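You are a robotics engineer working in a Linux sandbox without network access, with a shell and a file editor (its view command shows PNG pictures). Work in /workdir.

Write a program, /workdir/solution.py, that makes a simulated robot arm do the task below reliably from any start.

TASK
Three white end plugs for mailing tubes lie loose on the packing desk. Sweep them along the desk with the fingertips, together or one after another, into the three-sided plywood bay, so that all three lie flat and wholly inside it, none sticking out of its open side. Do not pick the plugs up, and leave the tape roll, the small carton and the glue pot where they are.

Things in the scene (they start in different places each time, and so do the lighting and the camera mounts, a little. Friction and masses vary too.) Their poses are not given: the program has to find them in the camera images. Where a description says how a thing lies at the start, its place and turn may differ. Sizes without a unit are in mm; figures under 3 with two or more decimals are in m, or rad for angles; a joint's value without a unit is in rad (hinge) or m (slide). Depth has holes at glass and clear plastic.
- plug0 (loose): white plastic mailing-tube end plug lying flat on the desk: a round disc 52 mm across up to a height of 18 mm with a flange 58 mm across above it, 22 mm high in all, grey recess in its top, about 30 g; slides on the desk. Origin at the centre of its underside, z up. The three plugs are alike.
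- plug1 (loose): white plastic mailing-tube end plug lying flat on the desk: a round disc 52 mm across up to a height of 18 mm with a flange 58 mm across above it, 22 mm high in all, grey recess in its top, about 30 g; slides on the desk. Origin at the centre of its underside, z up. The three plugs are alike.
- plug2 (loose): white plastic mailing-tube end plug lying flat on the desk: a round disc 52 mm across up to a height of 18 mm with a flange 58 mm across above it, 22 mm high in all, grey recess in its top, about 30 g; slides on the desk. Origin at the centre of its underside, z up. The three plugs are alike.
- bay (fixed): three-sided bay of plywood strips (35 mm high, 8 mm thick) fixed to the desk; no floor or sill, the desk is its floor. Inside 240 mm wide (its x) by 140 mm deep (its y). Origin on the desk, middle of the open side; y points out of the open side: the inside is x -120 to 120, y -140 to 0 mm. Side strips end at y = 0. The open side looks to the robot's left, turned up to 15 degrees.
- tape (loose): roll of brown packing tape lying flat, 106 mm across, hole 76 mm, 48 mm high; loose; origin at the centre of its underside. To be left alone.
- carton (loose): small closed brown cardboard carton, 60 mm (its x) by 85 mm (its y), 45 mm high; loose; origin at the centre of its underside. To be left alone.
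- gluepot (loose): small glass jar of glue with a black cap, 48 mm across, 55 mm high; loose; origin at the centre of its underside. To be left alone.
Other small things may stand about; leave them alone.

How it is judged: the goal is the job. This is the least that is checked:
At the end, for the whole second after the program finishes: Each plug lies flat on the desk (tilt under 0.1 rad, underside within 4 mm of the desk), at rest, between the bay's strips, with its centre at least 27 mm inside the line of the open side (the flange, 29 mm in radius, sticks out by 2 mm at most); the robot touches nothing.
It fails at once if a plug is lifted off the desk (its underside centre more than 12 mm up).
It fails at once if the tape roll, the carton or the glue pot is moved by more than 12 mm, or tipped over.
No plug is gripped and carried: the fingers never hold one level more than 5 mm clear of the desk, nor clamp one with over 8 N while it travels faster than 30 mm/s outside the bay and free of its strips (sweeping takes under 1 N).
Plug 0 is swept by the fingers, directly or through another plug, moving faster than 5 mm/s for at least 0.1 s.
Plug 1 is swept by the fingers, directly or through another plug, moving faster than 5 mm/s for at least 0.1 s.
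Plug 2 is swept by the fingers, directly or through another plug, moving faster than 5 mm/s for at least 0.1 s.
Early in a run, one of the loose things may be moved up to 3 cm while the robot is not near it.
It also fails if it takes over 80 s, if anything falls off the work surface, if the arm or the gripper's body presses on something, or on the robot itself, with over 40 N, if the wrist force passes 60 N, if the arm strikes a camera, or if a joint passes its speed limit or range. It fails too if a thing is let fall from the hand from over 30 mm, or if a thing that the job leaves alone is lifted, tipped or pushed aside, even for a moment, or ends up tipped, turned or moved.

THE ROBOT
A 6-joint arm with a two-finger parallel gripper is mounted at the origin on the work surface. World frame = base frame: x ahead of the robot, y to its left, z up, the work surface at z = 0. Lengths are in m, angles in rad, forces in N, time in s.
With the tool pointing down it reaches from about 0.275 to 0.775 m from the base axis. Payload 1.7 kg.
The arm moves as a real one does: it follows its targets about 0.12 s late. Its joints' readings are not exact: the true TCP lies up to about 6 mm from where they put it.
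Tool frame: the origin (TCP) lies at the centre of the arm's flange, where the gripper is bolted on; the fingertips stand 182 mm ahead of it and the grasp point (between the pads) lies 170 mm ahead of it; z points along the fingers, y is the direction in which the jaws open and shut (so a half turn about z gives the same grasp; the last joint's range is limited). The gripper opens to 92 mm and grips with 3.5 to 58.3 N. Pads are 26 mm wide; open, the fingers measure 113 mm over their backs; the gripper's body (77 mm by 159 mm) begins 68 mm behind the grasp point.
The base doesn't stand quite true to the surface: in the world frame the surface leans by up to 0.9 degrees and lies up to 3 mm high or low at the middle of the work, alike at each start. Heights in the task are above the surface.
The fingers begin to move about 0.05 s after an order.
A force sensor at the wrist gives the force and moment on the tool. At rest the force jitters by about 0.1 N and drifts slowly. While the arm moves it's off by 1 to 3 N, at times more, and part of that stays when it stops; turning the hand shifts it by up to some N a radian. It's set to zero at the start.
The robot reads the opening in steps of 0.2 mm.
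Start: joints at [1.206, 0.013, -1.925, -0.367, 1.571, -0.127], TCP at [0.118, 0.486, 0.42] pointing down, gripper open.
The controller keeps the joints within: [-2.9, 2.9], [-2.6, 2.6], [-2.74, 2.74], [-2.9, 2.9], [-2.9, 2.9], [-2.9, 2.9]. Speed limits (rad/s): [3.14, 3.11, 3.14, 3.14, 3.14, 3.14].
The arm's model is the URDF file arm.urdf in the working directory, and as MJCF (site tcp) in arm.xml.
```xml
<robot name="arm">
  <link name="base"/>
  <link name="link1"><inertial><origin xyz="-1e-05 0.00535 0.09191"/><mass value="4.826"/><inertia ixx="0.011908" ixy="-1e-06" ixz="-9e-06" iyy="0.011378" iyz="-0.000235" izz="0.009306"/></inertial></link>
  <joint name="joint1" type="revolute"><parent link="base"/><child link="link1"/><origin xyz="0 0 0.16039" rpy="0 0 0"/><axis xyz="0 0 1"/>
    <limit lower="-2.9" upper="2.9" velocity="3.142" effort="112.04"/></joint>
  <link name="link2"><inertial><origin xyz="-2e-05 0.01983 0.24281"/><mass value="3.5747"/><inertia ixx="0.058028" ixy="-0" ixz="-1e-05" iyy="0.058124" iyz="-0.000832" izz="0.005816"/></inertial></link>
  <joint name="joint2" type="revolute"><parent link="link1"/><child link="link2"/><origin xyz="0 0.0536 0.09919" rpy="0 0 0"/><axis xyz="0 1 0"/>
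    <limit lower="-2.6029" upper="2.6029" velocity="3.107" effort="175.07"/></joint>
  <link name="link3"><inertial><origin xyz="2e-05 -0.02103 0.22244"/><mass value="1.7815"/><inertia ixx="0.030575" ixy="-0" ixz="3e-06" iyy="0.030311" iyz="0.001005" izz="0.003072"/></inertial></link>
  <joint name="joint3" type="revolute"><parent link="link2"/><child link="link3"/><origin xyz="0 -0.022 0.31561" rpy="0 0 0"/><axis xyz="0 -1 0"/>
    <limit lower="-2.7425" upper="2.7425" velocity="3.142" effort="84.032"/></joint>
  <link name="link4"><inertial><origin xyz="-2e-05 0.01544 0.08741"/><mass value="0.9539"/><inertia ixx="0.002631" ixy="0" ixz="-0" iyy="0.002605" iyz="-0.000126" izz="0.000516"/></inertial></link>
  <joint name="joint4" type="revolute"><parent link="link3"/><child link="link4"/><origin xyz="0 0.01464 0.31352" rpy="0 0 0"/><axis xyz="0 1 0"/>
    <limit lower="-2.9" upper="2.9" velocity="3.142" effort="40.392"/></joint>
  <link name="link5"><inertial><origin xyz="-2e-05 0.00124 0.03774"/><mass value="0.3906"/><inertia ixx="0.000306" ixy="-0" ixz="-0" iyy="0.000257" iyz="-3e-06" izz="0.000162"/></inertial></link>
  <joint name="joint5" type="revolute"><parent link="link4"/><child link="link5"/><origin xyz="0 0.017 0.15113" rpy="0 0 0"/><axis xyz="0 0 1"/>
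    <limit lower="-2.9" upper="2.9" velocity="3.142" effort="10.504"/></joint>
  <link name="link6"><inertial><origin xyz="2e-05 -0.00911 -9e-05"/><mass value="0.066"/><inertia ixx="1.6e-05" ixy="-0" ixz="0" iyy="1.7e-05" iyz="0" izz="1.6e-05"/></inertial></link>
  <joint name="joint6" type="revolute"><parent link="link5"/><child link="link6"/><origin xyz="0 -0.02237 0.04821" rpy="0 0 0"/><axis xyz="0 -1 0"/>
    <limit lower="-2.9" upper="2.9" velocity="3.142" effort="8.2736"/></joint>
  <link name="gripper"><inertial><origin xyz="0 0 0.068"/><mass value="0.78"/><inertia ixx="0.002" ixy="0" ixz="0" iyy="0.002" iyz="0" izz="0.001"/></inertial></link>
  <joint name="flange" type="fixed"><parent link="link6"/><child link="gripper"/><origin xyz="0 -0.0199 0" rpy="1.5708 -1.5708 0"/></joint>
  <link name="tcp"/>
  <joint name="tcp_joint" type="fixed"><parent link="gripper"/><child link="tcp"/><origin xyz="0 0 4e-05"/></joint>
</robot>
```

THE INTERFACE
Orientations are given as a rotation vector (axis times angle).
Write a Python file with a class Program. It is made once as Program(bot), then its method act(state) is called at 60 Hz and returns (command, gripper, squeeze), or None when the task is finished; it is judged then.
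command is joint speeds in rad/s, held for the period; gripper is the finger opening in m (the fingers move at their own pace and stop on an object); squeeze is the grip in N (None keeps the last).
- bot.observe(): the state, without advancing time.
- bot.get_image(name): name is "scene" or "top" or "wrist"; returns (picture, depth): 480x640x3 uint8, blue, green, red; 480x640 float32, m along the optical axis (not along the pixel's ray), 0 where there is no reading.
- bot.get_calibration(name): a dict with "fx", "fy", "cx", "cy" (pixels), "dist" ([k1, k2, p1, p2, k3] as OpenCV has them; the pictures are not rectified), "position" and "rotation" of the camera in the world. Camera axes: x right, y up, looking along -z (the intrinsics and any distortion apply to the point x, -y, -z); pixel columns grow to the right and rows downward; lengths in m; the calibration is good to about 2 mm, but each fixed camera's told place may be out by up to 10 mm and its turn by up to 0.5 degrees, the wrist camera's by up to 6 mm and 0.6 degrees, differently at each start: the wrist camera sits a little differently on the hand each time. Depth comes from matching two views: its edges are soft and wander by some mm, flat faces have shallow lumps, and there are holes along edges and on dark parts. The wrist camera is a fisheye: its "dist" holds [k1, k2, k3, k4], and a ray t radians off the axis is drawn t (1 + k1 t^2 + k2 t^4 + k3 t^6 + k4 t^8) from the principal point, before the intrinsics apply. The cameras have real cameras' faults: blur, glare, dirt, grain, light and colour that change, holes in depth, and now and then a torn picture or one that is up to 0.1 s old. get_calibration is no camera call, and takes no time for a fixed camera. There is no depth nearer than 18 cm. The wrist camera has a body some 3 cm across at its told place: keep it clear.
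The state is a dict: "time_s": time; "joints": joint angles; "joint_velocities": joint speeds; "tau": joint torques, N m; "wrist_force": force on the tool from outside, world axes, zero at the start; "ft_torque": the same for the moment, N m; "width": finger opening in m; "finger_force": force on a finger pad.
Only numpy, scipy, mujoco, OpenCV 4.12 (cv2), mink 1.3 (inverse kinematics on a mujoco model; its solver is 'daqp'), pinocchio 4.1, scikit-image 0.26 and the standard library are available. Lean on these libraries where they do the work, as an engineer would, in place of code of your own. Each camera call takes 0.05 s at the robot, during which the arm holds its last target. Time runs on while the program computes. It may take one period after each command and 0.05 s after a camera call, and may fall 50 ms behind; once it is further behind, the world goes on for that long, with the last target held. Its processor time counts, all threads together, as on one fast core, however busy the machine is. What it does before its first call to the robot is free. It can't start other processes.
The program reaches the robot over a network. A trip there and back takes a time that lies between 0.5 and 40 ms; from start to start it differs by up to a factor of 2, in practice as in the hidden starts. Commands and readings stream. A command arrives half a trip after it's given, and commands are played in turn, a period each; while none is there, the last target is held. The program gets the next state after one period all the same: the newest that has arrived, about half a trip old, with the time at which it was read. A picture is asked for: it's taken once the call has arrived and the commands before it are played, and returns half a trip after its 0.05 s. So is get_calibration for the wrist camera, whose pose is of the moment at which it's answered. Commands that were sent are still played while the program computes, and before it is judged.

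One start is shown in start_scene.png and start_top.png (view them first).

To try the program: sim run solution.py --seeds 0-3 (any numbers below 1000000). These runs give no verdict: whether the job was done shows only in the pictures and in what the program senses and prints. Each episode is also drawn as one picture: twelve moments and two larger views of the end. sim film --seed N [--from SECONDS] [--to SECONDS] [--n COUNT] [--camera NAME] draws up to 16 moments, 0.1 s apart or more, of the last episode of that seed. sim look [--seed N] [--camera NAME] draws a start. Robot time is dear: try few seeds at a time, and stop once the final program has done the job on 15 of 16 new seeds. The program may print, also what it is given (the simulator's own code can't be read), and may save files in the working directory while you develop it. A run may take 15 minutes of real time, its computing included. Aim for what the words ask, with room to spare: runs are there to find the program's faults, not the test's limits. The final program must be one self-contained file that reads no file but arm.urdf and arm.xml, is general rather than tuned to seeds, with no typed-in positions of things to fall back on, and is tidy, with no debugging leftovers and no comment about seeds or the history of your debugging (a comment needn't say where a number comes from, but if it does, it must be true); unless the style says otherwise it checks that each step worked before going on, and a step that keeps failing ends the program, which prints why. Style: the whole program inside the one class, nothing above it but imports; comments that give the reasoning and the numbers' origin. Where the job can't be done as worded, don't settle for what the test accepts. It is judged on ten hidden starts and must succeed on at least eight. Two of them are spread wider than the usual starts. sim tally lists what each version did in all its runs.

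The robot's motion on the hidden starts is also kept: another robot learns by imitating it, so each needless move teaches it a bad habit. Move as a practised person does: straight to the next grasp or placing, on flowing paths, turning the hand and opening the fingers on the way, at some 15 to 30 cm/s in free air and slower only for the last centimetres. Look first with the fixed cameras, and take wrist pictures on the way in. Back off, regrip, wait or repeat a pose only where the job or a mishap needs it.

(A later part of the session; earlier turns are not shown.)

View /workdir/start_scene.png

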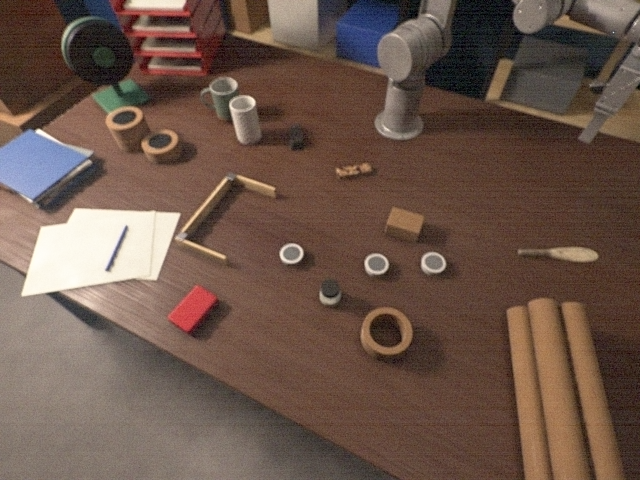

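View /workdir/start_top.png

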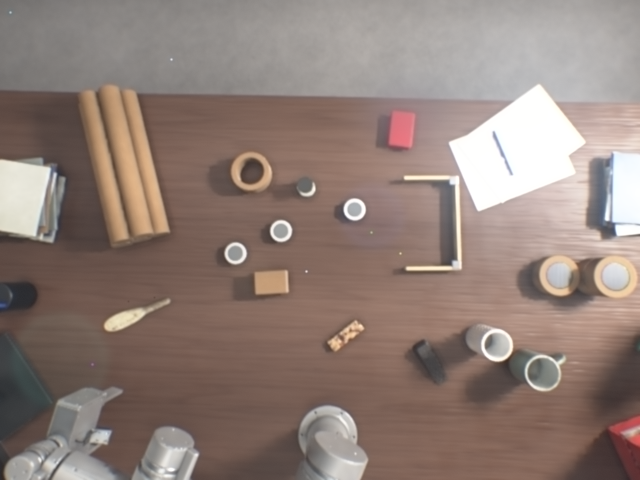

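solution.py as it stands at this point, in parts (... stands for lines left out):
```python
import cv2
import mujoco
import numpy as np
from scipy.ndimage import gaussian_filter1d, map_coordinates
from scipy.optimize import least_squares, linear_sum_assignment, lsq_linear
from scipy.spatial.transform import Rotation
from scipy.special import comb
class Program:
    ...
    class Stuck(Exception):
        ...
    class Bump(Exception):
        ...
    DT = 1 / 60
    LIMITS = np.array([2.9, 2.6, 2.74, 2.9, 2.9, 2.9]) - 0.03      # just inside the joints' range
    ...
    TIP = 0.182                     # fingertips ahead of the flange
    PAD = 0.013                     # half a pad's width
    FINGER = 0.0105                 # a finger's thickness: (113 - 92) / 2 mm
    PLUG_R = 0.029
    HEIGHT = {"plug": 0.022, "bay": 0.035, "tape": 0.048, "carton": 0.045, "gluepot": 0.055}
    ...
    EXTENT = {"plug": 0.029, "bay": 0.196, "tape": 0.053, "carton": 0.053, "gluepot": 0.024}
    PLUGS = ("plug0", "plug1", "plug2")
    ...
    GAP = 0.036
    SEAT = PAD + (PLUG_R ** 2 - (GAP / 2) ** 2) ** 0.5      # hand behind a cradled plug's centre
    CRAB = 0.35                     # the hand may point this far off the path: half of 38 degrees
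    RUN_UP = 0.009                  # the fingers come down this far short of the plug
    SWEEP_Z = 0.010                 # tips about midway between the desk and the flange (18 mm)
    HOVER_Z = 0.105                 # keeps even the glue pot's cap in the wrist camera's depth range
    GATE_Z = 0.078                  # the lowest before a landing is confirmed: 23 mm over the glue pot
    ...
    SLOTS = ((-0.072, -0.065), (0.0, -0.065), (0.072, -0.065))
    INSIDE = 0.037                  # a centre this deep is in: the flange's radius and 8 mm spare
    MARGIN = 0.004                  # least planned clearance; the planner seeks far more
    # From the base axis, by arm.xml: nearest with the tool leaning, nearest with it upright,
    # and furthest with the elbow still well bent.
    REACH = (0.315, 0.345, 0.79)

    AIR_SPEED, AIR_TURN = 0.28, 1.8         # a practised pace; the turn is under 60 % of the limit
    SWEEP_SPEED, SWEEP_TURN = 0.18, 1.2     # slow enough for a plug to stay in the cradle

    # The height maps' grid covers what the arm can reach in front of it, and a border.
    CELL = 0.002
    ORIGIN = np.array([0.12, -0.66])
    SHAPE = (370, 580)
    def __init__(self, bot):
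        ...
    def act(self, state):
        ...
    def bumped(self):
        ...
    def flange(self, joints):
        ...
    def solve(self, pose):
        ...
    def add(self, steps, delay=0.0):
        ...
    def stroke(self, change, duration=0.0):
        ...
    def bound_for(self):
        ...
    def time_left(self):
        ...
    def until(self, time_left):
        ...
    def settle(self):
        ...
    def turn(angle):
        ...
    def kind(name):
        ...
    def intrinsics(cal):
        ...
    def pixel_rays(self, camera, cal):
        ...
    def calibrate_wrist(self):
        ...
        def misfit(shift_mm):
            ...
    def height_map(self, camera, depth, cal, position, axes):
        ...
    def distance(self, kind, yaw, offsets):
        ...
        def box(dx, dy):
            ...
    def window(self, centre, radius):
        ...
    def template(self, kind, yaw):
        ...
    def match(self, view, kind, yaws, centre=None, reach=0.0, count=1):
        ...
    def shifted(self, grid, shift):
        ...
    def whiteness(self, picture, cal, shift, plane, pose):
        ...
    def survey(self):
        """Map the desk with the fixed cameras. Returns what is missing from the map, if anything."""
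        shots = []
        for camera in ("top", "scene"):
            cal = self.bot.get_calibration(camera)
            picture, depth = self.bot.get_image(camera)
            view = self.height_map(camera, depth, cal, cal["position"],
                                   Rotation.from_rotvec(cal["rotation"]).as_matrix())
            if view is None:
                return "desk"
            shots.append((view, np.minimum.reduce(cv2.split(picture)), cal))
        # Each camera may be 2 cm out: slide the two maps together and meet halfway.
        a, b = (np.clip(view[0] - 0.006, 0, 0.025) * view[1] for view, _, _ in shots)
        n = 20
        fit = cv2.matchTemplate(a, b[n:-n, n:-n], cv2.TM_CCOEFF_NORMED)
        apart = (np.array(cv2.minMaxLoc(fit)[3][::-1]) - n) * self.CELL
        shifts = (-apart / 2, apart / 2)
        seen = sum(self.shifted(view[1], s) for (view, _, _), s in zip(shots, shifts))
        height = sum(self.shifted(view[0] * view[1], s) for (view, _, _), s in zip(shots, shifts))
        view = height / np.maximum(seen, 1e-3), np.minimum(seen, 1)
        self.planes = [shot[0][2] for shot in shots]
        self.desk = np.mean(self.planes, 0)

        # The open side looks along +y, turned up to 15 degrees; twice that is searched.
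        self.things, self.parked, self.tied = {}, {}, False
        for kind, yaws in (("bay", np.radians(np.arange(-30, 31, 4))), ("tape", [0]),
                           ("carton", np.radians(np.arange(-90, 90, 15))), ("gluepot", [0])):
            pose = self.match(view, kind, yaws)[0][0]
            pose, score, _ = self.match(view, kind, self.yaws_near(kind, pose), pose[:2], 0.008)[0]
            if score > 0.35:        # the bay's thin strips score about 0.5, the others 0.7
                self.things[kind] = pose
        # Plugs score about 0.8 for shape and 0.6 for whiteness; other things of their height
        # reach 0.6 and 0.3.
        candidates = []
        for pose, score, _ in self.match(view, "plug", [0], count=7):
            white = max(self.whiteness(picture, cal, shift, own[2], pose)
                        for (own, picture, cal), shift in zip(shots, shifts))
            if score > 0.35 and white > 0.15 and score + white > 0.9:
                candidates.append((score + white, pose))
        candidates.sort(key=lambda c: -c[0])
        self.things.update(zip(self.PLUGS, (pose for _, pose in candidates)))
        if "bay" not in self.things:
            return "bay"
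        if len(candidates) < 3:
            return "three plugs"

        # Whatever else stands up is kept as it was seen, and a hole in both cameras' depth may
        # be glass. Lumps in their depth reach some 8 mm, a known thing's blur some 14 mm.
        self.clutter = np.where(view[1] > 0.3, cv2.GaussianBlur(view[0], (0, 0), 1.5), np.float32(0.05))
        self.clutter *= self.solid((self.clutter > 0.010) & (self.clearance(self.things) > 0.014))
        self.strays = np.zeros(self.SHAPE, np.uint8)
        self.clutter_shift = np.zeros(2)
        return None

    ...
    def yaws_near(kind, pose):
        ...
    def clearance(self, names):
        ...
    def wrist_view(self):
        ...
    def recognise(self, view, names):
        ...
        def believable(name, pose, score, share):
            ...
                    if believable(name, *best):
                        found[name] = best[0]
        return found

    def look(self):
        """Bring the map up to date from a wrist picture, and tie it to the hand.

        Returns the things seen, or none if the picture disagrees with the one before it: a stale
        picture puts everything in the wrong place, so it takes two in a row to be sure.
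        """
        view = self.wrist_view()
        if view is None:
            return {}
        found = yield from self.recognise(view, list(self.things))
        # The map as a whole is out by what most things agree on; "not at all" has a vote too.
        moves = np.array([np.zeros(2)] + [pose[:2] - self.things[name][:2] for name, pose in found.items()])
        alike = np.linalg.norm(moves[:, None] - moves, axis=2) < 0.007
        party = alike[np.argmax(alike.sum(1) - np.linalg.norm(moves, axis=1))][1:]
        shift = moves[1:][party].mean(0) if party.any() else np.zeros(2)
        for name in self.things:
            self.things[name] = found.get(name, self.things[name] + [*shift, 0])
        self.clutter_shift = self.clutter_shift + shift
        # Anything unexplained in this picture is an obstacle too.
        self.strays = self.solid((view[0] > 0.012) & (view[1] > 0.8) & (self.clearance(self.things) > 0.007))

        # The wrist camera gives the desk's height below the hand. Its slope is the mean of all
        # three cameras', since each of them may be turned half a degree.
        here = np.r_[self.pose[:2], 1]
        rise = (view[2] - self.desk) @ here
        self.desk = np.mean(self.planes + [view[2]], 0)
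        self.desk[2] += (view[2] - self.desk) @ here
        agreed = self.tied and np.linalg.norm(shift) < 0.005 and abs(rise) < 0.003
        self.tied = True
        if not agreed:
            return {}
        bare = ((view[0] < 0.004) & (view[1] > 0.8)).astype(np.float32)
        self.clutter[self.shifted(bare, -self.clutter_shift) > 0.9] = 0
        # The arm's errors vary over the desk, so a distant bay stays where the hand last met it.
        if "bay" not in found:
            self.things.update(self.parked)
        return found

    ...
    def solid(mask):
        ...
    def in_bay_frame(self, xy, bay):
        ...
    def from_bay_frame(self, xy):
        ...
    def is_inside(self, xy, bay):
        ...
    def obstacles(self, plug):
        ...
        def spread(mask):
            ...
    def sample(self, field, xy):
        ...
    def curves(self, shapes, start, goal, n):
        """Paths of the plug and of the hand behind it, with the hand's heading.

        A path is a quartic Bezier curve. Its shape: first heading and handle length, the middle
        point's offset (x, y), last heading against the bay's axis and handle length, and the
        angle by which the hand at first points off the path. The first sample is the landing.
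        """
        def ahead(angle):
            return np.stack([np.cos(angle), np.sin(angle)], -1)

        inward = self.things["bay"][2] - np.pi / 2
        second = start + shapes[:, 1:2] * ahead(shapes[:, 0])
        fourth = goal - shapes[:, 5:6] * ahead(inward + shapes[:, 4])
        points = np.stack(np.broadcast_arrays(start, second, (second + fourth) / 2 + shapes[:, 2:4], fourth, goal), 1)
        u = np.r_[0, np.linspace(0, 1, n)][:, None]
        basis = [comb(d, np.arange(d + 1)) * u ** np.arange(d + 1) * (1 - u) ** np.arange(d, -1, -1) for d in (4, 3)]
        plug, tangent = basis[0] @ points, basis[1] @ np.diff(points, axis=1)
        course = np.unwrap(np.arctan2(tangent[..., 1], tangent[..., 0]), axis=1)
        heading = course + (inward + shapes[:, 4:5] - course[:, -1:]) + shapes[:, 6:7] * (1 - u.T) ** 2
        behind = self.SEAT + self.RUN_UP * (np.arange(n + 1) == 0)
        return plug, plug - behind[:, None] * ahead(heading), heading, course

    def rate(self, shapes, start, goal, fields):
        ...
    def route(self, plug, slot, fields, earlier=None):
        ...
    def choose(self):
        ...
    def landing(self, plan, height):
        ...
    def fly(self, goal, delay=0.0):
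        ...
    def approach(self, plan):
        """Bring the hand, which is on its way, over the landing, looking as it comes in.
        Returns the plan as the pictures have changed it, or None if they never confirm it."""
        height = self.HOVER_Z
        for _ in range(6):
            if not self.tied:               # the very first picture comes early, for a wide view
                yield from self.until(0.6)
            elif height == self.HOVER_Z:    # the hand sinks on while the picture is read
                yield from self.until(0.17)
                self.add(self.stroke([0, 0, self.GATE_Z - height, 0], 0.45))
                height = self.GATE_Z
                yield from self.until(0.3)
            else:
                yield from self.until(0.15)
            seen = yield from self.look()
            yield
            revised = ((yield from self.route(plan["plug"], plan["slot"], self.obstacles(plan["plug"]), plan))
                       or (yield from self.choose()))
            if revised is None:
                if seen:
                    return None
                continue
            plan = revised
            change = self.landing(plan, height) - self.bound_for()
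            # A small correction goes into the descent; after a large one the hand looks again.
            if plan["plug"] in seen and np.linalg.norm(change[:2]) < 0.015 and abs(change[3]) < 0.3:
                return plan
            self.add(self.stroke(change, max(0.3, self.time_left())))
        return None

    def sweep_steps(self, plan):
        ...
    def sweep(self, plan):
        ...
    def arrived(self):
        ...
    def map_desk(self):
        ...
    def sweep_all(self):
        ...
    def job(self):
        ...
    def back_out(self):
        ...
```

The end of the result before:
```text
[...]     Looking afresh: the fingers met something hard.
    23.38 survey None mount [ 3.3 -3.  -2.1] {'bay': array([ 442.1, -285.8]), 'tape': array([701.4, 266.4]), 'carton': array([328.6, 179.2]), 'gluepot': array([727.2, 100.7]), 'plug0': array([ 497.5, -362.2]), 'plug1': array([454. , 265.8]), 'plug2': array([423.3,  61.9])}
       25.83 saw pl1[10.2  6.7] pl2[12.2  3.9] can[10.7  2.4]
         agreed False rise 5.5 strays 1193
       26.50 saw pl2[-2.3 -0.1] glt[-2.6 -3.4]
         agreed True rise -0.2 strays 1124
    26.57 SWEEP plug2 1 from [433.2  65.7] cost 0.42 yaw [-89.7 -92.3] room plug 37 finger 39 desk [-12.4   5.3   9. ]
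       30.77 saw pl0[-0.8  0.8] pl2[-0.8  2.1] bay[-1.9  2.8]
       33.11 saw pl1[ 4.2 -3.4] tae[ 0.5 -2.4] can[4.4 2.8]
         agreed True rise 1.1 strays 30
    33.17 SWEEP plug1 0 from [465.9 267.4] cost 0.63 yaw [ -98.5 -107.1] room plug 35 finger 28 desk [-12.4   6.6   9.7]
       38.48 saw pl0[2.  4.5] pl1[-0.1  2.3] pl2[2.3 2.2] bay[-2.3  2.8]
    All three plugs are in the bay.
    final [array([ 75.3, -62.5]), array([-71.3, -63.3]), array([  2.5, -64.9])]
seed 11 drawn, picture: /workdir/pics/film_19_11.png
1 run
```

```bash
cd /workdir; python - <<'E'
s=open('solution.py').read()
def rep(a,b):
    global s
    assert s.count(a)==1,(s.count(a),a); s=s.replace(a,b)
rep('''        Returns the things seen, or none if the picture disagrees with the one before it: a stale
        picture puts everything in the wrong place, so it takes two in a row to be sure.''','''        Returns the names of the things that it confirms: those found where they were expected,
        in a picture that agrees with the one before. A stale picture puts things in the wrong
        place, so a surprise is believed only when the next picture repeats it.''')
rep('''        if view is None:
            return {}
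        found = yield''','''        if view is None:
            return []
        found = yield''')
rep('''        if not agreed:
            return {}
''','''        if not agreed:
            return []
''')
rep('''            self.things.update(self.parked)
        return found
''','''            self.things.update(self.parked)
        return [name for name, as_expected in zip(found, alike[0, 1:]) if as_expected]
''')
s=s.replace("seen = yield from self.look()","confirmed = yield from self.look()").replace("                if seen:\n","                if confirmed:\n").replace('plan["plug"] in seen and','plan["plug"] in confirmed and')
rep("0.28, 1.8         # a practised pace; the turn is under 60 % of the limit","0.28, 1.6         # a practised pace; the turn is half the joint's limit")
open('solution.py','w').write(s)
E
cat solution.py; awk 'length>115' solution.py | wc -l
```

```text
import cv2
import mujoco
import numpy as np
from scipy.ndimage import gaussian_filter1d, map_coordinates
from scipy.optimize import least_squares, linear_sum_assignment, lsq_linear
from scipy.spatial.transform import Rotation
from scipy.special import comb


class Program:
    """Sweeps the three plugs into the bay, one after another.

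    The fingers stand a little apart behind a plug, so that its flange nestles between their
    front edges. This cradle centres and steers the plug without ever gripping it. The fixed
    cameras give a map of the desk, a wrist picture on the way to each plug ties that map to
    the hand, and another on the way out checks that the plug has arrived.

    Units are m, rad, s and N. A hand pose is (x, y, z, yaw) of the point between the
    fingertips; yaw is the direction of the tool's x axis, the side that carries the camera.
    A thing's pose is (x, y, yaw).
    """

    class Stuck(Exception):
        """The job cannot go on; the message says why."""

    class Bump(Exception):
        """The fingers have met something hard."""

    DT = 1 / 60
    LIMITS = np.array([2.9, 2.6, 2.74, 2.9, 2.9, 2.9]) - 0.03      # just inside the joints' range

    # Sizes from the task description.
    TIP = 0.182                     # fingertips ahead of the flange
    PAD = 0.013                     # half a pad's width
    FINGER = 0.0105                 # a finger's thickness: (113 - 92) / 2 mm
    PLUG_R = 0.029
    HEIGHT = {"plug": 0.022, "bay": 0.035, "tape": 0.048, "carton": 0.045, "gluepot": 0.055}
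    # Radius of a circle about the thing's origin that holds all of it.
    EXTENT = {"plug": 0.029, "bay": 0.196, "tape": 0.053, "carton": 0.053, "gluepot": 0.024}
    PLUGS = ("plug0", "plug1", "plug2")

    # With this opening the finger edges meet the flange 38 degrees either side of dead astern,
    # and the two fingers together (57 mm) are no wider than the plug that they follow.
    GAP = 0.036
    SEAT = PAD + (PLUG_R ** 2 - (GAP / 2) ** 2) ** 0.5      # hand behind a cradled plug's centre
    CRAB = 0.35                     # the hand may point this far off the path: half of 38 degrees
    RUN_UP = 0.009                  # the fingers come down this far short of the plug
    SWEEP_Z = 0.010                 # tips about midway between the desk and the flange (18 mm)
    HOVER_Z = 0.105                 # keeps even the glue pot's cap in the wrist camera's depth range
    GATE_Z = 0.078                  # the lowest before a landing is confirmed: 23 mm over the glue pot
    # Places side by side in the bay's frame: 14 mm between plugs, 19 mm to the side strips,
    # and flanges 36 mm inside the open side.
    SLOTS = ((-0.072, -0.065), (0.0, -0.065), (0.072, -0.065))
    INSIDE = 0.037                  # a centre this deep is in: the flange's radius and 8 mm spare
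    MARGIN = 0.004                  # least planned clearance; the planner seeks far more
    # From the base axis, by arm.xml: nearest with the tool leaning, nearest with it upright,
    # and furthest with the elbow still well bent.
    REACH = (0.315, 0.345, 0.79)

    AIR_SPEED, AIR_TURN = 0.28, 1.6         # a practised pace; the turn is half the joint's limit
    SWEEP_SPEED, SWEEP_TURN = 0.18, 1.2     # slow enough for a plug to stay in the cradle

    # The height maps' grid covers what the arm can reach in front of it, and a border.
    CELL = 0.002
    ORIGIN = np.array([0.12, -0.66])
    SHAPE = (370, 580)

    def __init__(self, bot):
        cv2.setNumThreads(1)
        self.bot = bot
        self.model = mujoco.MjModel.from_xml_path("arm.xml")
        self.data = mujoco.MjData(self.model)
        self.site = self.model.site("tcp").id
        self.rng = np.random.default_rng(0)

        self.state = None
        self.joints = self.pose = None      # as commanded
        self.queue = np.zeros((0, 4))       # steps of the hand still to come, one a period
        self.opening = 0.092
        self.usual_force = None             # set while the fingers are down

        self.rays = {}                      # by camera
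        self.wrist_cal = self.mount = None  # the wrist camera's lens, and its pose on the flange
        self.planes = self.desk = None      # the desk's plane: by fixed camera, and best estimate
        self.things = {}                    # poses by name
        self.clutter = None                 # heights of unnamed things, from the fixed cameras
        self.clutter_shift = None           # how far the map has been moved since then
        self.strays = None                  # unnamed things in the latest wrist picture
        self.tied = False                   # whether a wrist picture has placed the map yet
        self.parked = {}                    # the bay and its plugs as the last sweep left them
        self.swept = set()
        self.script = self.job()

    # ------------------------------------------------------------------ motion

    def act(self, state):
        self.state = state
        if self.joints is None:
            self.joints = np.array(state["joints"], float)
            position, axes = self.flange(self.joints)
            self.pose = np.r_[position + self.TIP * axes[:, 2], np.arctan2(axes[1, 0], axes[0, 0])]
        try:
            if self.bumped():
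                self.script.throw(self.Bump())
            else:
                next(self.script)
        except StopIteration:
            return None
        if len(self.queue):
            self.pose = self.pose + self.queue[0]
            self.queue = self.queue[1:]
        # Speeds stay under 80 % of the joints' limit; what is cut is made up afterwards.
        speeds = (self.solve(self.pose) - self.joints) / self.DT
        speeds /= max(1.0, np.abs(speeds).max() / 2.5)
        self.joints = self.joints + speeds * self.DT
        return speeds, self.opening, 10.0

    def bumped(self):
        """Sweeping takes under 1 N and the sensor's offset wanders by some N, so only a quick
        rise of 12 N counts. Watched only while the fingers are down."""
        if self.usual_force is None:
            return False
        change = self.state["wrist_force"] - self.usual_force
        self.usual_force = self.usual_force + 0.03 * change
        return np.linalg.norm(change) > 12

    def flange(self, joints):
        self.data.qpos[:] = joints
        mujoco.mj_kinematics(self.model, self.data)
        return (self.data.site_xpos[self.site].copy(),
                self.data.site_xmat[self.site].reshape(3, 3).copy())

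    def solve(self, pose):
        """Joints for a hand pose near the present one, tool down: two Newton steps.

        Near the desk the elbow is fully folded 0.34 m from the base axis. The fingertips' place
        weighs far more than the tool's attitude, so further in the tool leans a little instead.
        """
        c, s = np.cos(pose[3]), np.sin(pose[3])
        wanted = np.array([[c, s, 0], [s, -c, 0], [0, 0, -1]])
        weights = np.array([1, 1, 1, 0.02, 0.02, 0.02])
        joints, jacobian = self.joints.copy(), np.zeros((6, 6))
        for _ in range(2):
            position, axes = self.flange(joints)
            tip = position + self.TIP * axes[:, 2]
            mujoco.mj_comPos(self.model, self.data)
            mujoco.mj_jac(self.model, self.data, jacobian[:3], jacobian[3:], tip,
                          self.model.site_bodyid[self.site])
            error = np.r_[pose[:3] - tip, Rotation.from_matrix(wanted @ axes.T).as_rotvec()]
            joints += lsq_linear(weights[:, None] * jacobian, weights * error, method="bvls",
                                 bounds=(-self.LIMITS - joints, self.LIMITS - joints)).x
        return joints

    def add(self, steps, delay=0.0):
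        """Lay a stroke over those under way. Overlapping strokes round the corners, and a
        correction is just one more stroke, so the hand need not stop for it."""
        start = max(0, round(delay / self.DT))
        queue = np.zeros((max(len(self.queue), start + len(steps)), 4))
        queue[:len(self.queue)] = self.queue
        queue[start:start + len(steps)] += steps
        self.queue = queue

    def stroke(self, change, duration=0.0):
        """Steps of a straight move with soft ends, as fast as allowed or taking `duration`."""
        change = np.asarray(change, float)
        cruise = max(np.linalg.norm(change[:3]) / self.AIR_SPEED, abs(change[3]) / self.AIR_TURN)
        ramp = np.clip(0.6 * np.sqrt(cruise), 0.1, 0.45)
        duration = max(duration, cruise + ramp, 2 * ramp)
        t = np.linspace(0, duration, int(duration / self.DT) + 2)[1:-1]
        speed = np.sin(np.pi / 2 * np.minimum(np.minimum(t, duration - t) / ramp, 1)) ** 2
        return np.outer(speed / speed.sum(), change)

    def bound_for(self):
        return self.pose + self.queue.sum(0)

    def time_left(self):
        return len(self.queue) * self.DT

    def until(self, time_left):
        while self.time_left() > time_left:
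            yield

    def settle(self):
        """Play out the strokes, and wait for the arm, which follows 0.12 s late."""
        yield from self.until(0)
        for _ in range(10):
            yield

    # ------------------------------------------------------------------ seeing

    @staticmethod
    def turn(angle):
        return np.array([[np.cos(angle), -np.sin(angle)], [np.sin(angle), np.cos(angle)]])

    @staticmethod
    def kind(name):
        return name.rstrip("012")

    @staticmethod
    def intrinsics(cal):
        return (np.array([[cal["fx"], 0, cal["cx"]], [0, cal["fy"], cal["cy"]], [0, 0, 1]]),
                np.asarray(cal["dist"], float))

    def pixel_rays(self, camera, cal):
        """Each pixel's ray at unit depth, and the area that the pixel covers there."""
        if camera not in self.rays:
            # The lenses are smooth, so every fourth pixel is enough.
            coarse = np.stack(np.meshgrid(np.arange(1.5, 640, 4), np.arange(1.5, 480, 4)), -1)
            lens = cv2.fisheye if camera == "wrist" else cv2
            flat = lens.undistortPoints(coarse.reshape(-1, 1, 2), *self.intrinsics(cal))
            x, y = cv2.split(cv2.resize(flat.reshape(coarse.shape).astype(np.float32), (640, 480)))
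            (xv, xu), (yv, yu) = np.gradient(x), np.gradient(y)
            self.rays[camera] = cv2.merge([x, -y, -np.ones_like(x)]), np.abs(xu * yv - xv * yu)
        return self.rays[camera]

    def calibrate_wrist(self):
        """Find where the wrist camera really sits, from the open fingers in its pictures.

        The fingers are too near for depth, so they show as holes, whatever the light. The
        camera is shifted until the fingers' known edges lie on the outline of those holes.
        """
        self.wrist_cal = cal = self.bot.get_calibration("wrist")
        position, axes = self.flange(self.state["joints"])
        place = axes.T @ (cal["position"] - position)
        facing = axes.T @ Rotation.from_rotvec(cal["rotation"]).as_matrix()
        outlines = []
        for _ in range(3):      # the median of three outvotes a torn picture
            hole = cv2.medianBlur((self.bot.get_image("wrist")[1] == 0).astype(np.uint8), 5)
            outlines.append(cv2.distanceTransform(hole, cv2.DIST_L2, 5)
                            - cv2.distanceTransform(1 - hole, cv2.DIST_L2, 5))
        outline = cv2.GaussianBlur(np.median(outlines, 0).astype(float), (0, 0), 1)
        y = self.state["width"] / 2
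        # Points on a pad's lower edge, on its rear edge, and on the front of the fingertip.
        edges = np.vstack([
            np.linspace([-0.010, y, self.TIP], [0.010, y, self.TIP], 8),
            np.linspace([-self.PAD, y, self.TIP - 0.025], [-self.PAD, y, self.TIP - 0.004], 8),
            np.linspace([self.PAD, y + 0.002, self.TIP], [self.PAD, y + 0.004, self.TIP], 4)])
        edges = np.vstack([edges, edges * [1, -1, 1]])

        def misfit(shift_mm):
            seen = (edges - place - shift_mm / 1000) @ facing * [1, -1, -1]
            pixels = cv2.fisheye.distortPoints((seen[:, :2] / seen[:, 2:])[None], *self.intrinsics(cal))[0]
            # The edges lie a quarter of a pixel inside the holes: with that, the desk's height
            # as seen agreed with its height as touched. The last terms prefer a small shift.
            return np.r_[map_coordinates(outline, pixels.T[::-1], order=1) - 0.25, shift_mm / 2]

        shift = least_squares(misfit, np.zeros(3), loss="soft_l1", bounds=(-7, 7)).x / 1000
        self.mount = place + shift, facing

    def height_map(self, camera, depth, cal, position, axes):
        """Heights above the desk on the grid, how well each cell was seen (0 to 1), and the
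        desk's plane z = a x + b y + c as this picture has it."""
        rays, area = self.pixel_rays(camera, cal)
        points = cv2.transform(rays * depth[..., None], np.c_[axes, position])
        cells = np.rint((points[..., :2] - self.ORIGIN) / self.CELL)
        # Anything above 0.2 m is the arm, anything well below zero is the floor.
        good = ((depth > 0) & (points[..., 2] > -0.04) & (points[..., 2] < 0.2)
                & (cells[..., 0] >= 0) & (cells[..., 0] < self.SHAPE[0])
                & (cells[..., 1] >= 0) & (cells[..., 1] < self.SHAPE[1]))
        if good.sum() < 15000:
            return None
        points, cells = points[good], cells[good].astype(int)
        sample = points[::23].astype(float)
        design = np.c_[sample[:, :2], np.ones(len(sample))]
        plane = np.array([0, 0, np.median(sample[:, 2])])
        for band in (0.015, 0.008, 0.005, 0.004):
            near = np.abs(design @ plane - sample[:, 2]) < band
            plane = np.linalg.lstsq(design[near], sample[near, 2], rcond=None)[0]
        height = points[:, 2] - plane[0] * points[:, 0] - plane[1] * points[:, 1] - plane[2]
        # A point counts by the level area that its pixel covers, so the thin smear of points
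        # behind a soft edge counts for little.
        weight = area[good] * depth[good] ** 3 / np.maximum(position[2] - points[:, 2], 0.05) / self.CELL ** 2
        index = cells[:, 0] * self.SHAPE[1] + cells[:, 1]
        seen, total = (cv2.GaussianBlur(np.bincount(index, w, np.prod(self.SHAPE)).astype(np.float32)
                                        .reshape(self.SHAPE), (0, 0), 0.8 if camera == "wrist" else 1.2)
                       for w in (weight, weight * height))
        return total / np.maximum(seen, 1e-3), np.clip(2 * seen - 0.6, 0, 1), plane

    def distance(self, kind, yaw, offsets):
        """Signed distance from a thing's outline, at offsets from its origin."""
        x, y = np.moveaxis(offsets @ self.turn(yaw), -1, 0)

        def box(dx, dy):
            return np.hypot(np.maximum(dx, 0), np.maximum(dy, 0)) + np.minimum(np.maximum(dx, dy), 0)

        if kind == "bay":       # two side strips and the back strip
            return np.minimum(box(abs(abs(x) - 0.124) - 0.004, abs(y + 0.074) - 0.074),
                              box(abs(x) - 0.128, abs(y + 0.144) - 0.004))
< truncated lines 289-574 >
... np.linspace(0, 1, n)][:, None]
        basis = [comb(d, np.arange(d + 1)) * u ** np.arange(d + 1) * (1 - u) ** np.arange(d, -1, -1) for d in (4, 3)]
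        plug, tangent = basis[0] @ points, basis[1] @ np.diff(points, axis=1)
        course = np.unwrap(np.arctan2(tangent[..., 1], tangent[..., 0]), axis=1)
        heading = course + (inward + shapes[:, 4:5] - course[:, -1:]) + shapes[:, 6:7] * (1 - u.T) ** 2
        behind = self.SEAT + self.RUN_UP * (np.arange(n + 1) == 0)
        return plug, plug - behind[:, None] * ahead(heading), heading, course

    def rate(self, shapes, start, goal, fields):
        """Each path's cost (in m of path), whether it can be followed, and whether the hand
        has to be turned half round for it."""
        plug, hand, heading, course = self.curves(shapes, start, goal, 40)
        step = np.linalg.norm(np.diff(plug, axis=1), axis=2)
        along = np.c_[np.zeros(len(step)), np.cumsum(step, 1)]
        ahead = np.stack([np.cos(heading), np.sin(heading)], -1)
        left = ahead[..., ::-1] * [-1, 1]

        # A plug that lies close to something is only asked to draw away from it.
        room = self.sample(fields[0], plug) - self.PLUG_R
        room = room + np.maximum(0.009 - room[:, :1], 0) * np.exp(-along / 0.04)
        for side in (-1, 1):
            for x in (-0.008, 0.008):       # two circles of 7 mm stand for a finger
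                at = hand + x * ahead + side * (self.GAP + self.FINGER) / 2 * left
                room = np.minimum(room, self.sample(fields[0], at) - 0.007)
            # Two circles of 55 mm hold the 77 by 159 mm body.
            room = np.minimum(room, self.sample(fields[1], hand + side * 0.04 * left) - 0.055)
        tightest = room.min(1)

        # The last joint stands at the first joint's angle less the hand's yaw; the arm's plane
        # lies 63 mm beside the base axis (arm.urdf).
        radius = np.linalg.norm(hand, axis=2)
        last = np.arctan2(hand[..., 1], hand[..., 0]) - np.arcsin(0.063 / np.maximum(radius, 0.1)) - heading
        flipped = np.abs(last).max(1) > 2.8
        bend = np.abs(np.diff(course, axis=1))
        # Ruled out: too little room, out of reach, past the last joint's range, or a kink.
        fault = np.maximum([self.MARGIN - tightest,
                            self.REACH[0] - radius.min(1), radius.max(1) - self.REACH[2],
                            0.02 * (np.abs(last - np.pi * flipped[:, None]).max(1) - 2.8),
                            0.02 * (bend.max(1) - 0.25)], 0).sum(0)
        # Preferred, line by line: short with little turning; no sharp bends; the hand square to
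        # the path and to the bay; camera in front and tool upright; some 3 cm of room all
        # along; and room above all at the tightest spot.
        cost = (along[:, -1] + 0.02 * np.abs(np.diff(heading, axis=1)).sum(1)
                + 0.0015 * (bend ** 2 / (step + 0.001)).sum(1)
                + 0.1 * shapes[:, 6] ** 2 + 0.05 * shapes[:, 4] ** 2
                + 0.4 * flipped + 5 * np.maximum(self.REACH[1] - radius.min(1), 0)
                + 3 * (step * np.exp(-np.maximum(room[:, 1:], 0) / 0.011)).sum(1)
                + 0.8 * np.exp(-np.maximum(tightest, 0) / 0.005))
        return cost + 100 * fault + 2 * (fault > 0), fault == 0, flipped

    def route(self, plug, slot, fields, earlier=None):
        """The best sweep of a plug to a slot, or None: a random search that narrows round the
        best shapes so far. Given an earlier plan it only adjusts that."""
        start, goal = self.things[plug][:2], self.from_bay_frame(self.SLOTS[slot])
        way = goal - start
        size, bearing = np.linalg.norm(way), np.arctan2(way[1], way[0])
        low = [bearing - np.pi, 0.008, -0.25, -0.25, -0.6, 0.008, -self.CRAB]
        high = [bearing + np.pi, 0.06 + size / 2, 0.25, 0.25, 0.6, 0.06 + size / 2, self.CRAB]
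        scatter = np.array([1.0, 0.04, 0.06, 0.06, 0.3, 0.04, 0.25])
        if earlier is None:
            best = np.array([[bearing, size / 4, 0, 0, 0, size / 4, 0]])
            scales = (1.6, 1.0, 0.6, 0.35, 0.2, 0.1, 0.05)
        else:
            best, scales = earlier["shape"][None], (0.25, 0.1, 0.04)
        for scale in scales:
            trials = best[self.rng.integers(len(best), size=250)] + scale * scatter * self.rng.normal(size=(250, 7))
            shapes = np.clip(np.vstack([best, trials]), low, high)
            cost, possible, flipped = self.rate(shapes, start, goal, fields)
            if earlier is not None:     # the hand is nearly there: keep to its heading
                cost = cost + 0.05 * np.abs((shapes - earlier["shape"])[:, [0, 6]].sum(1))
            order = np.argsort(cost)
            best = shapes[order[:8]]
            yield
        i = order[0]
        if not possible[i]:
            return None
        path, hand, heading, _ = self.curves(best[:1], start, goal, 150)
        return {"plug": plug, "slot": slot, "shape": best[0], "cost": cost[i], "path": path[0],
                "hand": hand[0], "yaw": heading[0] + np.pi * flipped[i], "heading": heading[0]}

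    def choose(self):
        """The next sweep, or None. The cheapest goes first, which clears the way for the rest;
        a slot costs more if taking it makes the other plugs cross over to theirs."""
        bay = self.things["bay"]
        places = {name: self.in_bay_frame(self.things[name], bay) for name in self.PLUGS}
        waiting = [name for name in self.PLUGS if name not in self.swept]
        free = [i for i, slot in enumerate(self.SLOTS)
                if all(np.linalg.norm(places[name] - slot) > 0.04 for name in self.swept)]
        options = []
        for plug in waiting:
            for slot in free:
                crossing = np.array([[(places[p][0] - self.SLOTS[s][0]) ** 2 / (abs(places[p][1]) + 0.08)
                                      for s in free if s != slot] for p in waiting if p != plug], ndmin=2)
                extra = crossing[linear_sum_assignment(crossing)].sum()
                options.append((np.linalg.norm(places[plug] - self.SLOTS[slot]) + extra, extra, plug, slot))
        best, best_cost, fields = None, np.inf, {}
        # If no sweep turns up, the random search gets two more goes.
        for _ in range(3):
            for least, extra, plug, slot in sorted(options):
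                if least >= best_cost:
                    break
                if plug not in fields:
                    fields[plug] = self.obstacles(plug)
                    yield
                plan = yield from self.route(plug, slot, fields[plug])
                if plan and plan["cost"] + extra < best_cost:
                    best, best_cost = plan, plan["cost"] + extra
            if best:
                break
        return best

    # ------------------------------------------------------------------ the job

    def landing(self, plan, height):
        xy = plan["hand"][0]
        return np.r_[xy, self.desk @ np.r_[xy, 1] + height, plan["yaw"][0]]

    def fly(self, goal, delay=0.0):
        """Go straight to a pose. The turn ends a little early, for the sake of the pictures."""
        change = goal - self.bound_for()
        travel = self.stroke(change * [1, 1, 1, 0])
        turning = self.stroke(change * [0, 0, 0, 1], 0.75 * len(travel) * self.DT)
        self.add(turning, delay)
        self.add(self.stroke(change * [1, 1, 1, 0], len(turning) * self.DT), delay)

    def approach(self, plan):
        """Bring the hand, which is on its way, over the landing, looking as it comes in.
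        Returns the plan as the pictures have changed it, or None if they never confirm it."""
        height = self.HOVER_Z
        for _ in range(6):
            if not self.tied:               # the very first picture comes early, for a wide view
                yield from self.until(0.6)
            elif height == self.HOVER_Z:    # the hand sinks on while the picture is read
                yield from self.until(0.17)
                self.add(self.stroke([0, 0, self.GATE_Z - height, 0], 0.45))
                height = self.GATE_Z
                yield from self.until(0.3)
            else:
                yield from self.until(0.15)
            confirmed = yield from self.look()
            yield
            revised = ((yield from self.route(plan["plug"], plan["slot"], self.obstacles(plan["plug"]), plan))
                       or (yield from self.choose()))
            if revised is None:
                if confirmed:
                    return None
                continue
            plan = revised
            change = self.landing(plan, height) - self.bound_for()
            # A small correction goes into the descent; after a large one the hand looks again.
            if plan["plug"] in confirmed and np.linalg.norm(change[:2]) < 0.015 and abs(change[3]) < 0.3:
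                return plan
            self.add(self.stroke(change, max(0.3, self.time_left())))
        return None

    def sweep_steps(self, plan):
        """The sweep's steps in time: gentle at first touch, in bends and at the end."""
        hand = plan["hand"]
        poses = np.c_[hand, hand @ self.desk[:2], plan["yaw"]]
        step = np.maximum(*(np.linalg.norm(np.diff(p, axis=0), axis=1) for p in (hand, plan["path"])))
        turn, along = np.abs(np.diff(plan["yaw"])), np.cumsum(step)
        speed = np.minimum(self.SWEEP_SPEED, 0.06 + 2.5 * np.minimum(along - self.RUN_UP, along[-1] - along))
        # Sideways acceleration under 0.3 m/s^2 keeps the lagging arm within 2 mm of the curve.
        times = np.r_[0, np.cumsum(np.maximum.reduce([step / speed, turn / self.SWEEP_TURN, np.sqrt(step * turn / 0.3)]))]
        ticks = np.arange(-0.12, times[-1] + 0.14, self.DT)
        track = np.stack([np.interp(ticks, times, column) for column in poses.T], 1)
        return np.diff(gaussian_filter1d(track, 3, axis=0, mode="nearest"), axis=0)

    def sweep(self, plan):
        """Come down behind the plug, sweep it home and rise, planning the next sweep meanwhile.
        Returns that next plan, if any; the hand is then already heading for it."""
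        change = self.landing(plan, self.SWEEP_Z) - self.bound_for()
        trim = self.stroke(change * [1, 1, 0, 1])
        self.add(trim)
        # The hand is in line before the fingers come down among the things. The last 15 mm
        # go gently, or the arm would swing on towards the desk.
        self.add(self.stroke([0, 0, change[2] + 0.015, 0], 0.5), len(trim) * self.DT - 0.22)
        self.add(self.stroke([0, 0, -0.015, 0], 0.5), self.time_left() - 0.3)
        self.add(self.sweep_steps(plan), self.time_left() - 0.28)
        self.usual_force = np.array(self.state["wrist_force"])
        self.things[plan["plug"]] = np.r_[plan["path"][-1], 0]
        self.swept.add(plan["plug"])
        following = (yield from self.choose()) if len(self.swept) < 3 else None
        yield from self.until(0.1)

        # The fingers draw back as they start to rise, so that they cannot drag the flange up.
        back = plan["heading"][-1] + np.pi
        self.add(self.stroke([0.012 * np.cos(back), 0.012 * np.sin(back), 0, 0], 0.35), 0.03)
        lift = self.stroke([0, 0, self.HOVER_Z - self.SWEEP_Z, 0])
        self.add(lift, 0.1)
        self.usual_force = None
        # The way on begins at half height, and is above 70 mm before it has gone 5 mm.
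        if following:
            self.fly(self.landing(following, self.HOVER_Z), 0.1 + len(lift) * self.DT / 2)
        for _ in range(len(lift) + 6):
            yield
        return following

    def arrived(self):
        """Whether the wrist camera, on the way out, sees all the swept plugs inside the bay.
        Plugs and bay are read from the same picture, so its age does not matter."""
        for _ in range(3):
            view = self.wrist_view()
            found = (yield from self.recognise(view, ["bay", *self.PLUGS])) if view else {}
            if "bay" in found and all(name in found and self.is_inside(found[name], found["bay"])
                                      for name in self.swept):
                for name in self.swept:
                    place = self.in_bay_frame(found[name], found["bay"])
                    self.things[name] = np.r_[self.from_bay_frame(place), 0]
                self.parked = {name: self.things[name] for name in ("bay", *self.swept)}
                return True
            for _ in range(3):
                yield
        return False

    def map_desk(self):
        for _ in range(4):
            missing = self.survey()
            if missing is None:
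                return
            yield
        raise self.Stuck(f"the fixed cameras cannot find the {missing}")

    def sweep_all(self):
        """Sweep until all are in. Returns what went wrong, or None."""
        plan = None
        while len(self.swept) < 3:
            if plan is None:
                plan = yield from self.choose()
                if plan is None:
                    return "no sweep keeps clear of the other things"
                self.fly(self.landing(plan, self.HOVER_Z))
            plan = yield from self.approach(plan)
            if plan is None:
                return "the wrist camera shows no clear way to sweep the next plug"
            plan = yield from self.sweep(plan)
            if not (yield from self.arrived()):
                return "a swept plug is not seen inside the bay"
        return None

    def job(self):
        home = self.pose.copy()
        try:
            self.calibrate_wrist()
            yield from self.map_desk()
            self.opening = self.GAP
            for tries_left in (2, 1, 0):
                try:
                    trouble = yield from self.sweep_all()
                except self.Bump:
                    trouble = "the fingers met something hard"
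                    self.back_out()
                if trouble is None:
                    break
                if not tries_left:
                    raise self.Stuck(trouble)
                # From where it started the arm hides nothing from the fixed cameras.
                print(f"Looking afresh: {trouble}.")
                yield from self.until(0.2)
                self.fly(home)
                yield from self.settle()
                yield from self.map_desk()
                self.swept = {name for name in self.PLUGS if self.is_inside(self.things[name], self.things["bay"])}
            print("All three plugs are in the bay.")
        except self.Stuck as reason:
            print(f"Giving up: {reason}.")
        yield from self.settle()

    def back_out(self):
        """Drop what was planned, ease off to where the arm really is, and rise."""
        self.usual_force = None
        self.queue = np.zeros((0, 4))
        position, axes = self.flange(self.state["joints"])
        self.add(self.stroke(np.r_[position + self.TIP * axes[:, 2] - self.pose[:3], 0]))
        self.add(self.stroke([0, 0, self.HOVER_Z, 0]))
4
```

```bash
cd /workdir; python - <<'E'
s=open('solution.py').read()
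def rep(a,b):
    global s
    assert s.count(a)==1,(s.count(a),a); s=s.replace(a,b)
a=s.index("        # A plug that lies close to something"); b=s.index("        # The last joint stands")
s=s[:a]+'''        plug_room = self.sample(fields[0], plug) - self.PLUG_R
        hand_room = np.inf
        for side in (-1, 1):
            for x in (-0.008, 0.008):       # two circles of 7 mm stand for a finger
                at = hand + x * ahead + side * (self.GAP + self.FINGER) / 2 * left
                hand_room = np.minimum(hand_room, self.sample(fields[0], at) - 0.007)
            # Two circles of 55 mm hold the 77 by 159 mm body.
            hand_room = np.minimum(hand_room, self.sample(fields[1], hand + side * 0.04 * left) - 0.055)
        # A plug that starts nearer than the margin to something is only asked to draw away.
        excused = np.maximum(self.MARGIN + 0.0005 - plug_room[:, :1], 0) * np.exp(-along / 0.04)
        room = np.array([plug_room + excused, hand_room])
        tightest = room.min(2)

'''+s[b:]
rep("[self.MARGIN - tightest,","[self.MARGIN - tightest.min(0),")
rep("np.maximum(room[:, 1:], 0)","np.maximum(room.min(0)[:, 1:], 0)")
rep("0.8 * np.exp(-np.maximum(tightest, 0) / 0.005))","0.8 * np.exp(-np.maximum(tightest, 0) / 0.005).sum(0))")
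rep("room above all at the tightest spot.","above all room at the plug's and the hand's tightest spots.")
rep("Speeds stay under 80 % of","Speeds are held to about 80 % of")
rep('''        # Sideways acceleration under 0.3 m/s^2 keeps the lagging arm within 2 mm of the curve.
        times = np.r_[0, np.cumsum(np.maximum.reduce([step / speed, turn / self.SWEEP_TURN, np.sqrt(step * turn / 0.3)]))]
''','''        # At 0.3 m/s^2 sideways an arm that lags 0.12 s cuts a bend by no more than about 2 mm.
        spans = np.maximum.reduce([step / speed, turn / self.SWEEP_TURN, np.sqrt(step * turn / 0.3)])
        times = np.r_[0, np.cumsum(spans)]
''')
rep('''        basis = [comb(d, np.arange(d + 1)) * u ** np.arange(d + 1) * (1 - u) ** np.arange(d, -1, -1) for d in (4, 3)]
''','''        basis = [comb(k[-1], k) * u ** k * (1 - u) ** k[::-1] for k in (np.arange(5), np.arange(4))]
''')
rep('''        points = np.stack(np.broadcast_arrays(start, second, (second + fourth) / 2 + shapes[:, 2:4], fourth, goal), 1)
''','''        middle = (second + fourth) / 2 + shapes[:, 2:4]
        points = np.stack(np.broadcast_arrays(start, second, middle, fourth, goal), 1)
''')
rep('''            trials = best[self.rng.integers(len(best), size=250)] + scale * scatter * self.rng.normal(size=(250, 7))
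''','''            trials = self.rng.choice(best, 250) + scale * scatter * self.rng.normal(size=(250, 7))
''')
open('solution.py','w').write(s)
E
OMP_NUM_THREADS=1 python dev/plan.py 300 0.03; sim run solution.py --seeds 100-103
```

```text
fail 1 flips 9 time [ 0.049  13.9277] [ 0.287 86.   ]
seed 100: ran (23.3 s, 0.33 s of it while the program computed)
  peaks (forces smoothed over 0.04 s; joint_speed as a share of its limit): {'wrist_N': 1.56, 'joint_speed': 0.32}
  printed:
    All three plugs are in the bay.
seed 101: ran (22.42 s, 0.39 s of it while the program computed)
  peaks (forces smoothed over 0.04 s; joint_speed as a share of its limit): {'wrist_N': 1.77, 'joint_speed': 0.34}
  printed:
    All three plugs are in the bay.
seed 102: ran (20.68 s, 0.35 s of it while the program computed)
  peaks (forces smoothed over 0.04 s; joint_speed as a share of its limit): {'wrist_N': 1.32, 'joint_speed': 0.47}
  printed:
    All three plugs are in the bay.
seed 103: ran (25.06 s, 0.33 s of it while the program computed)
  peaks (forces smoothed over 0.04 s; joint_speed as a share of its limit): {'wrist_N': 1.44, 'joint_speed': 0.34}
  printed:
    All three plugs are in the bay.
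seed 100 drawn, picture: /workdir/pics/film_23_100.png
seed 101 drawn, picture: /workdir/pics/film_23_101.png
seed 102 drawn, picture: /workdir/pics/film_23_102.png
seed 103 drawn, picture: /workdir/pics/film_23_103.png
4 run
```

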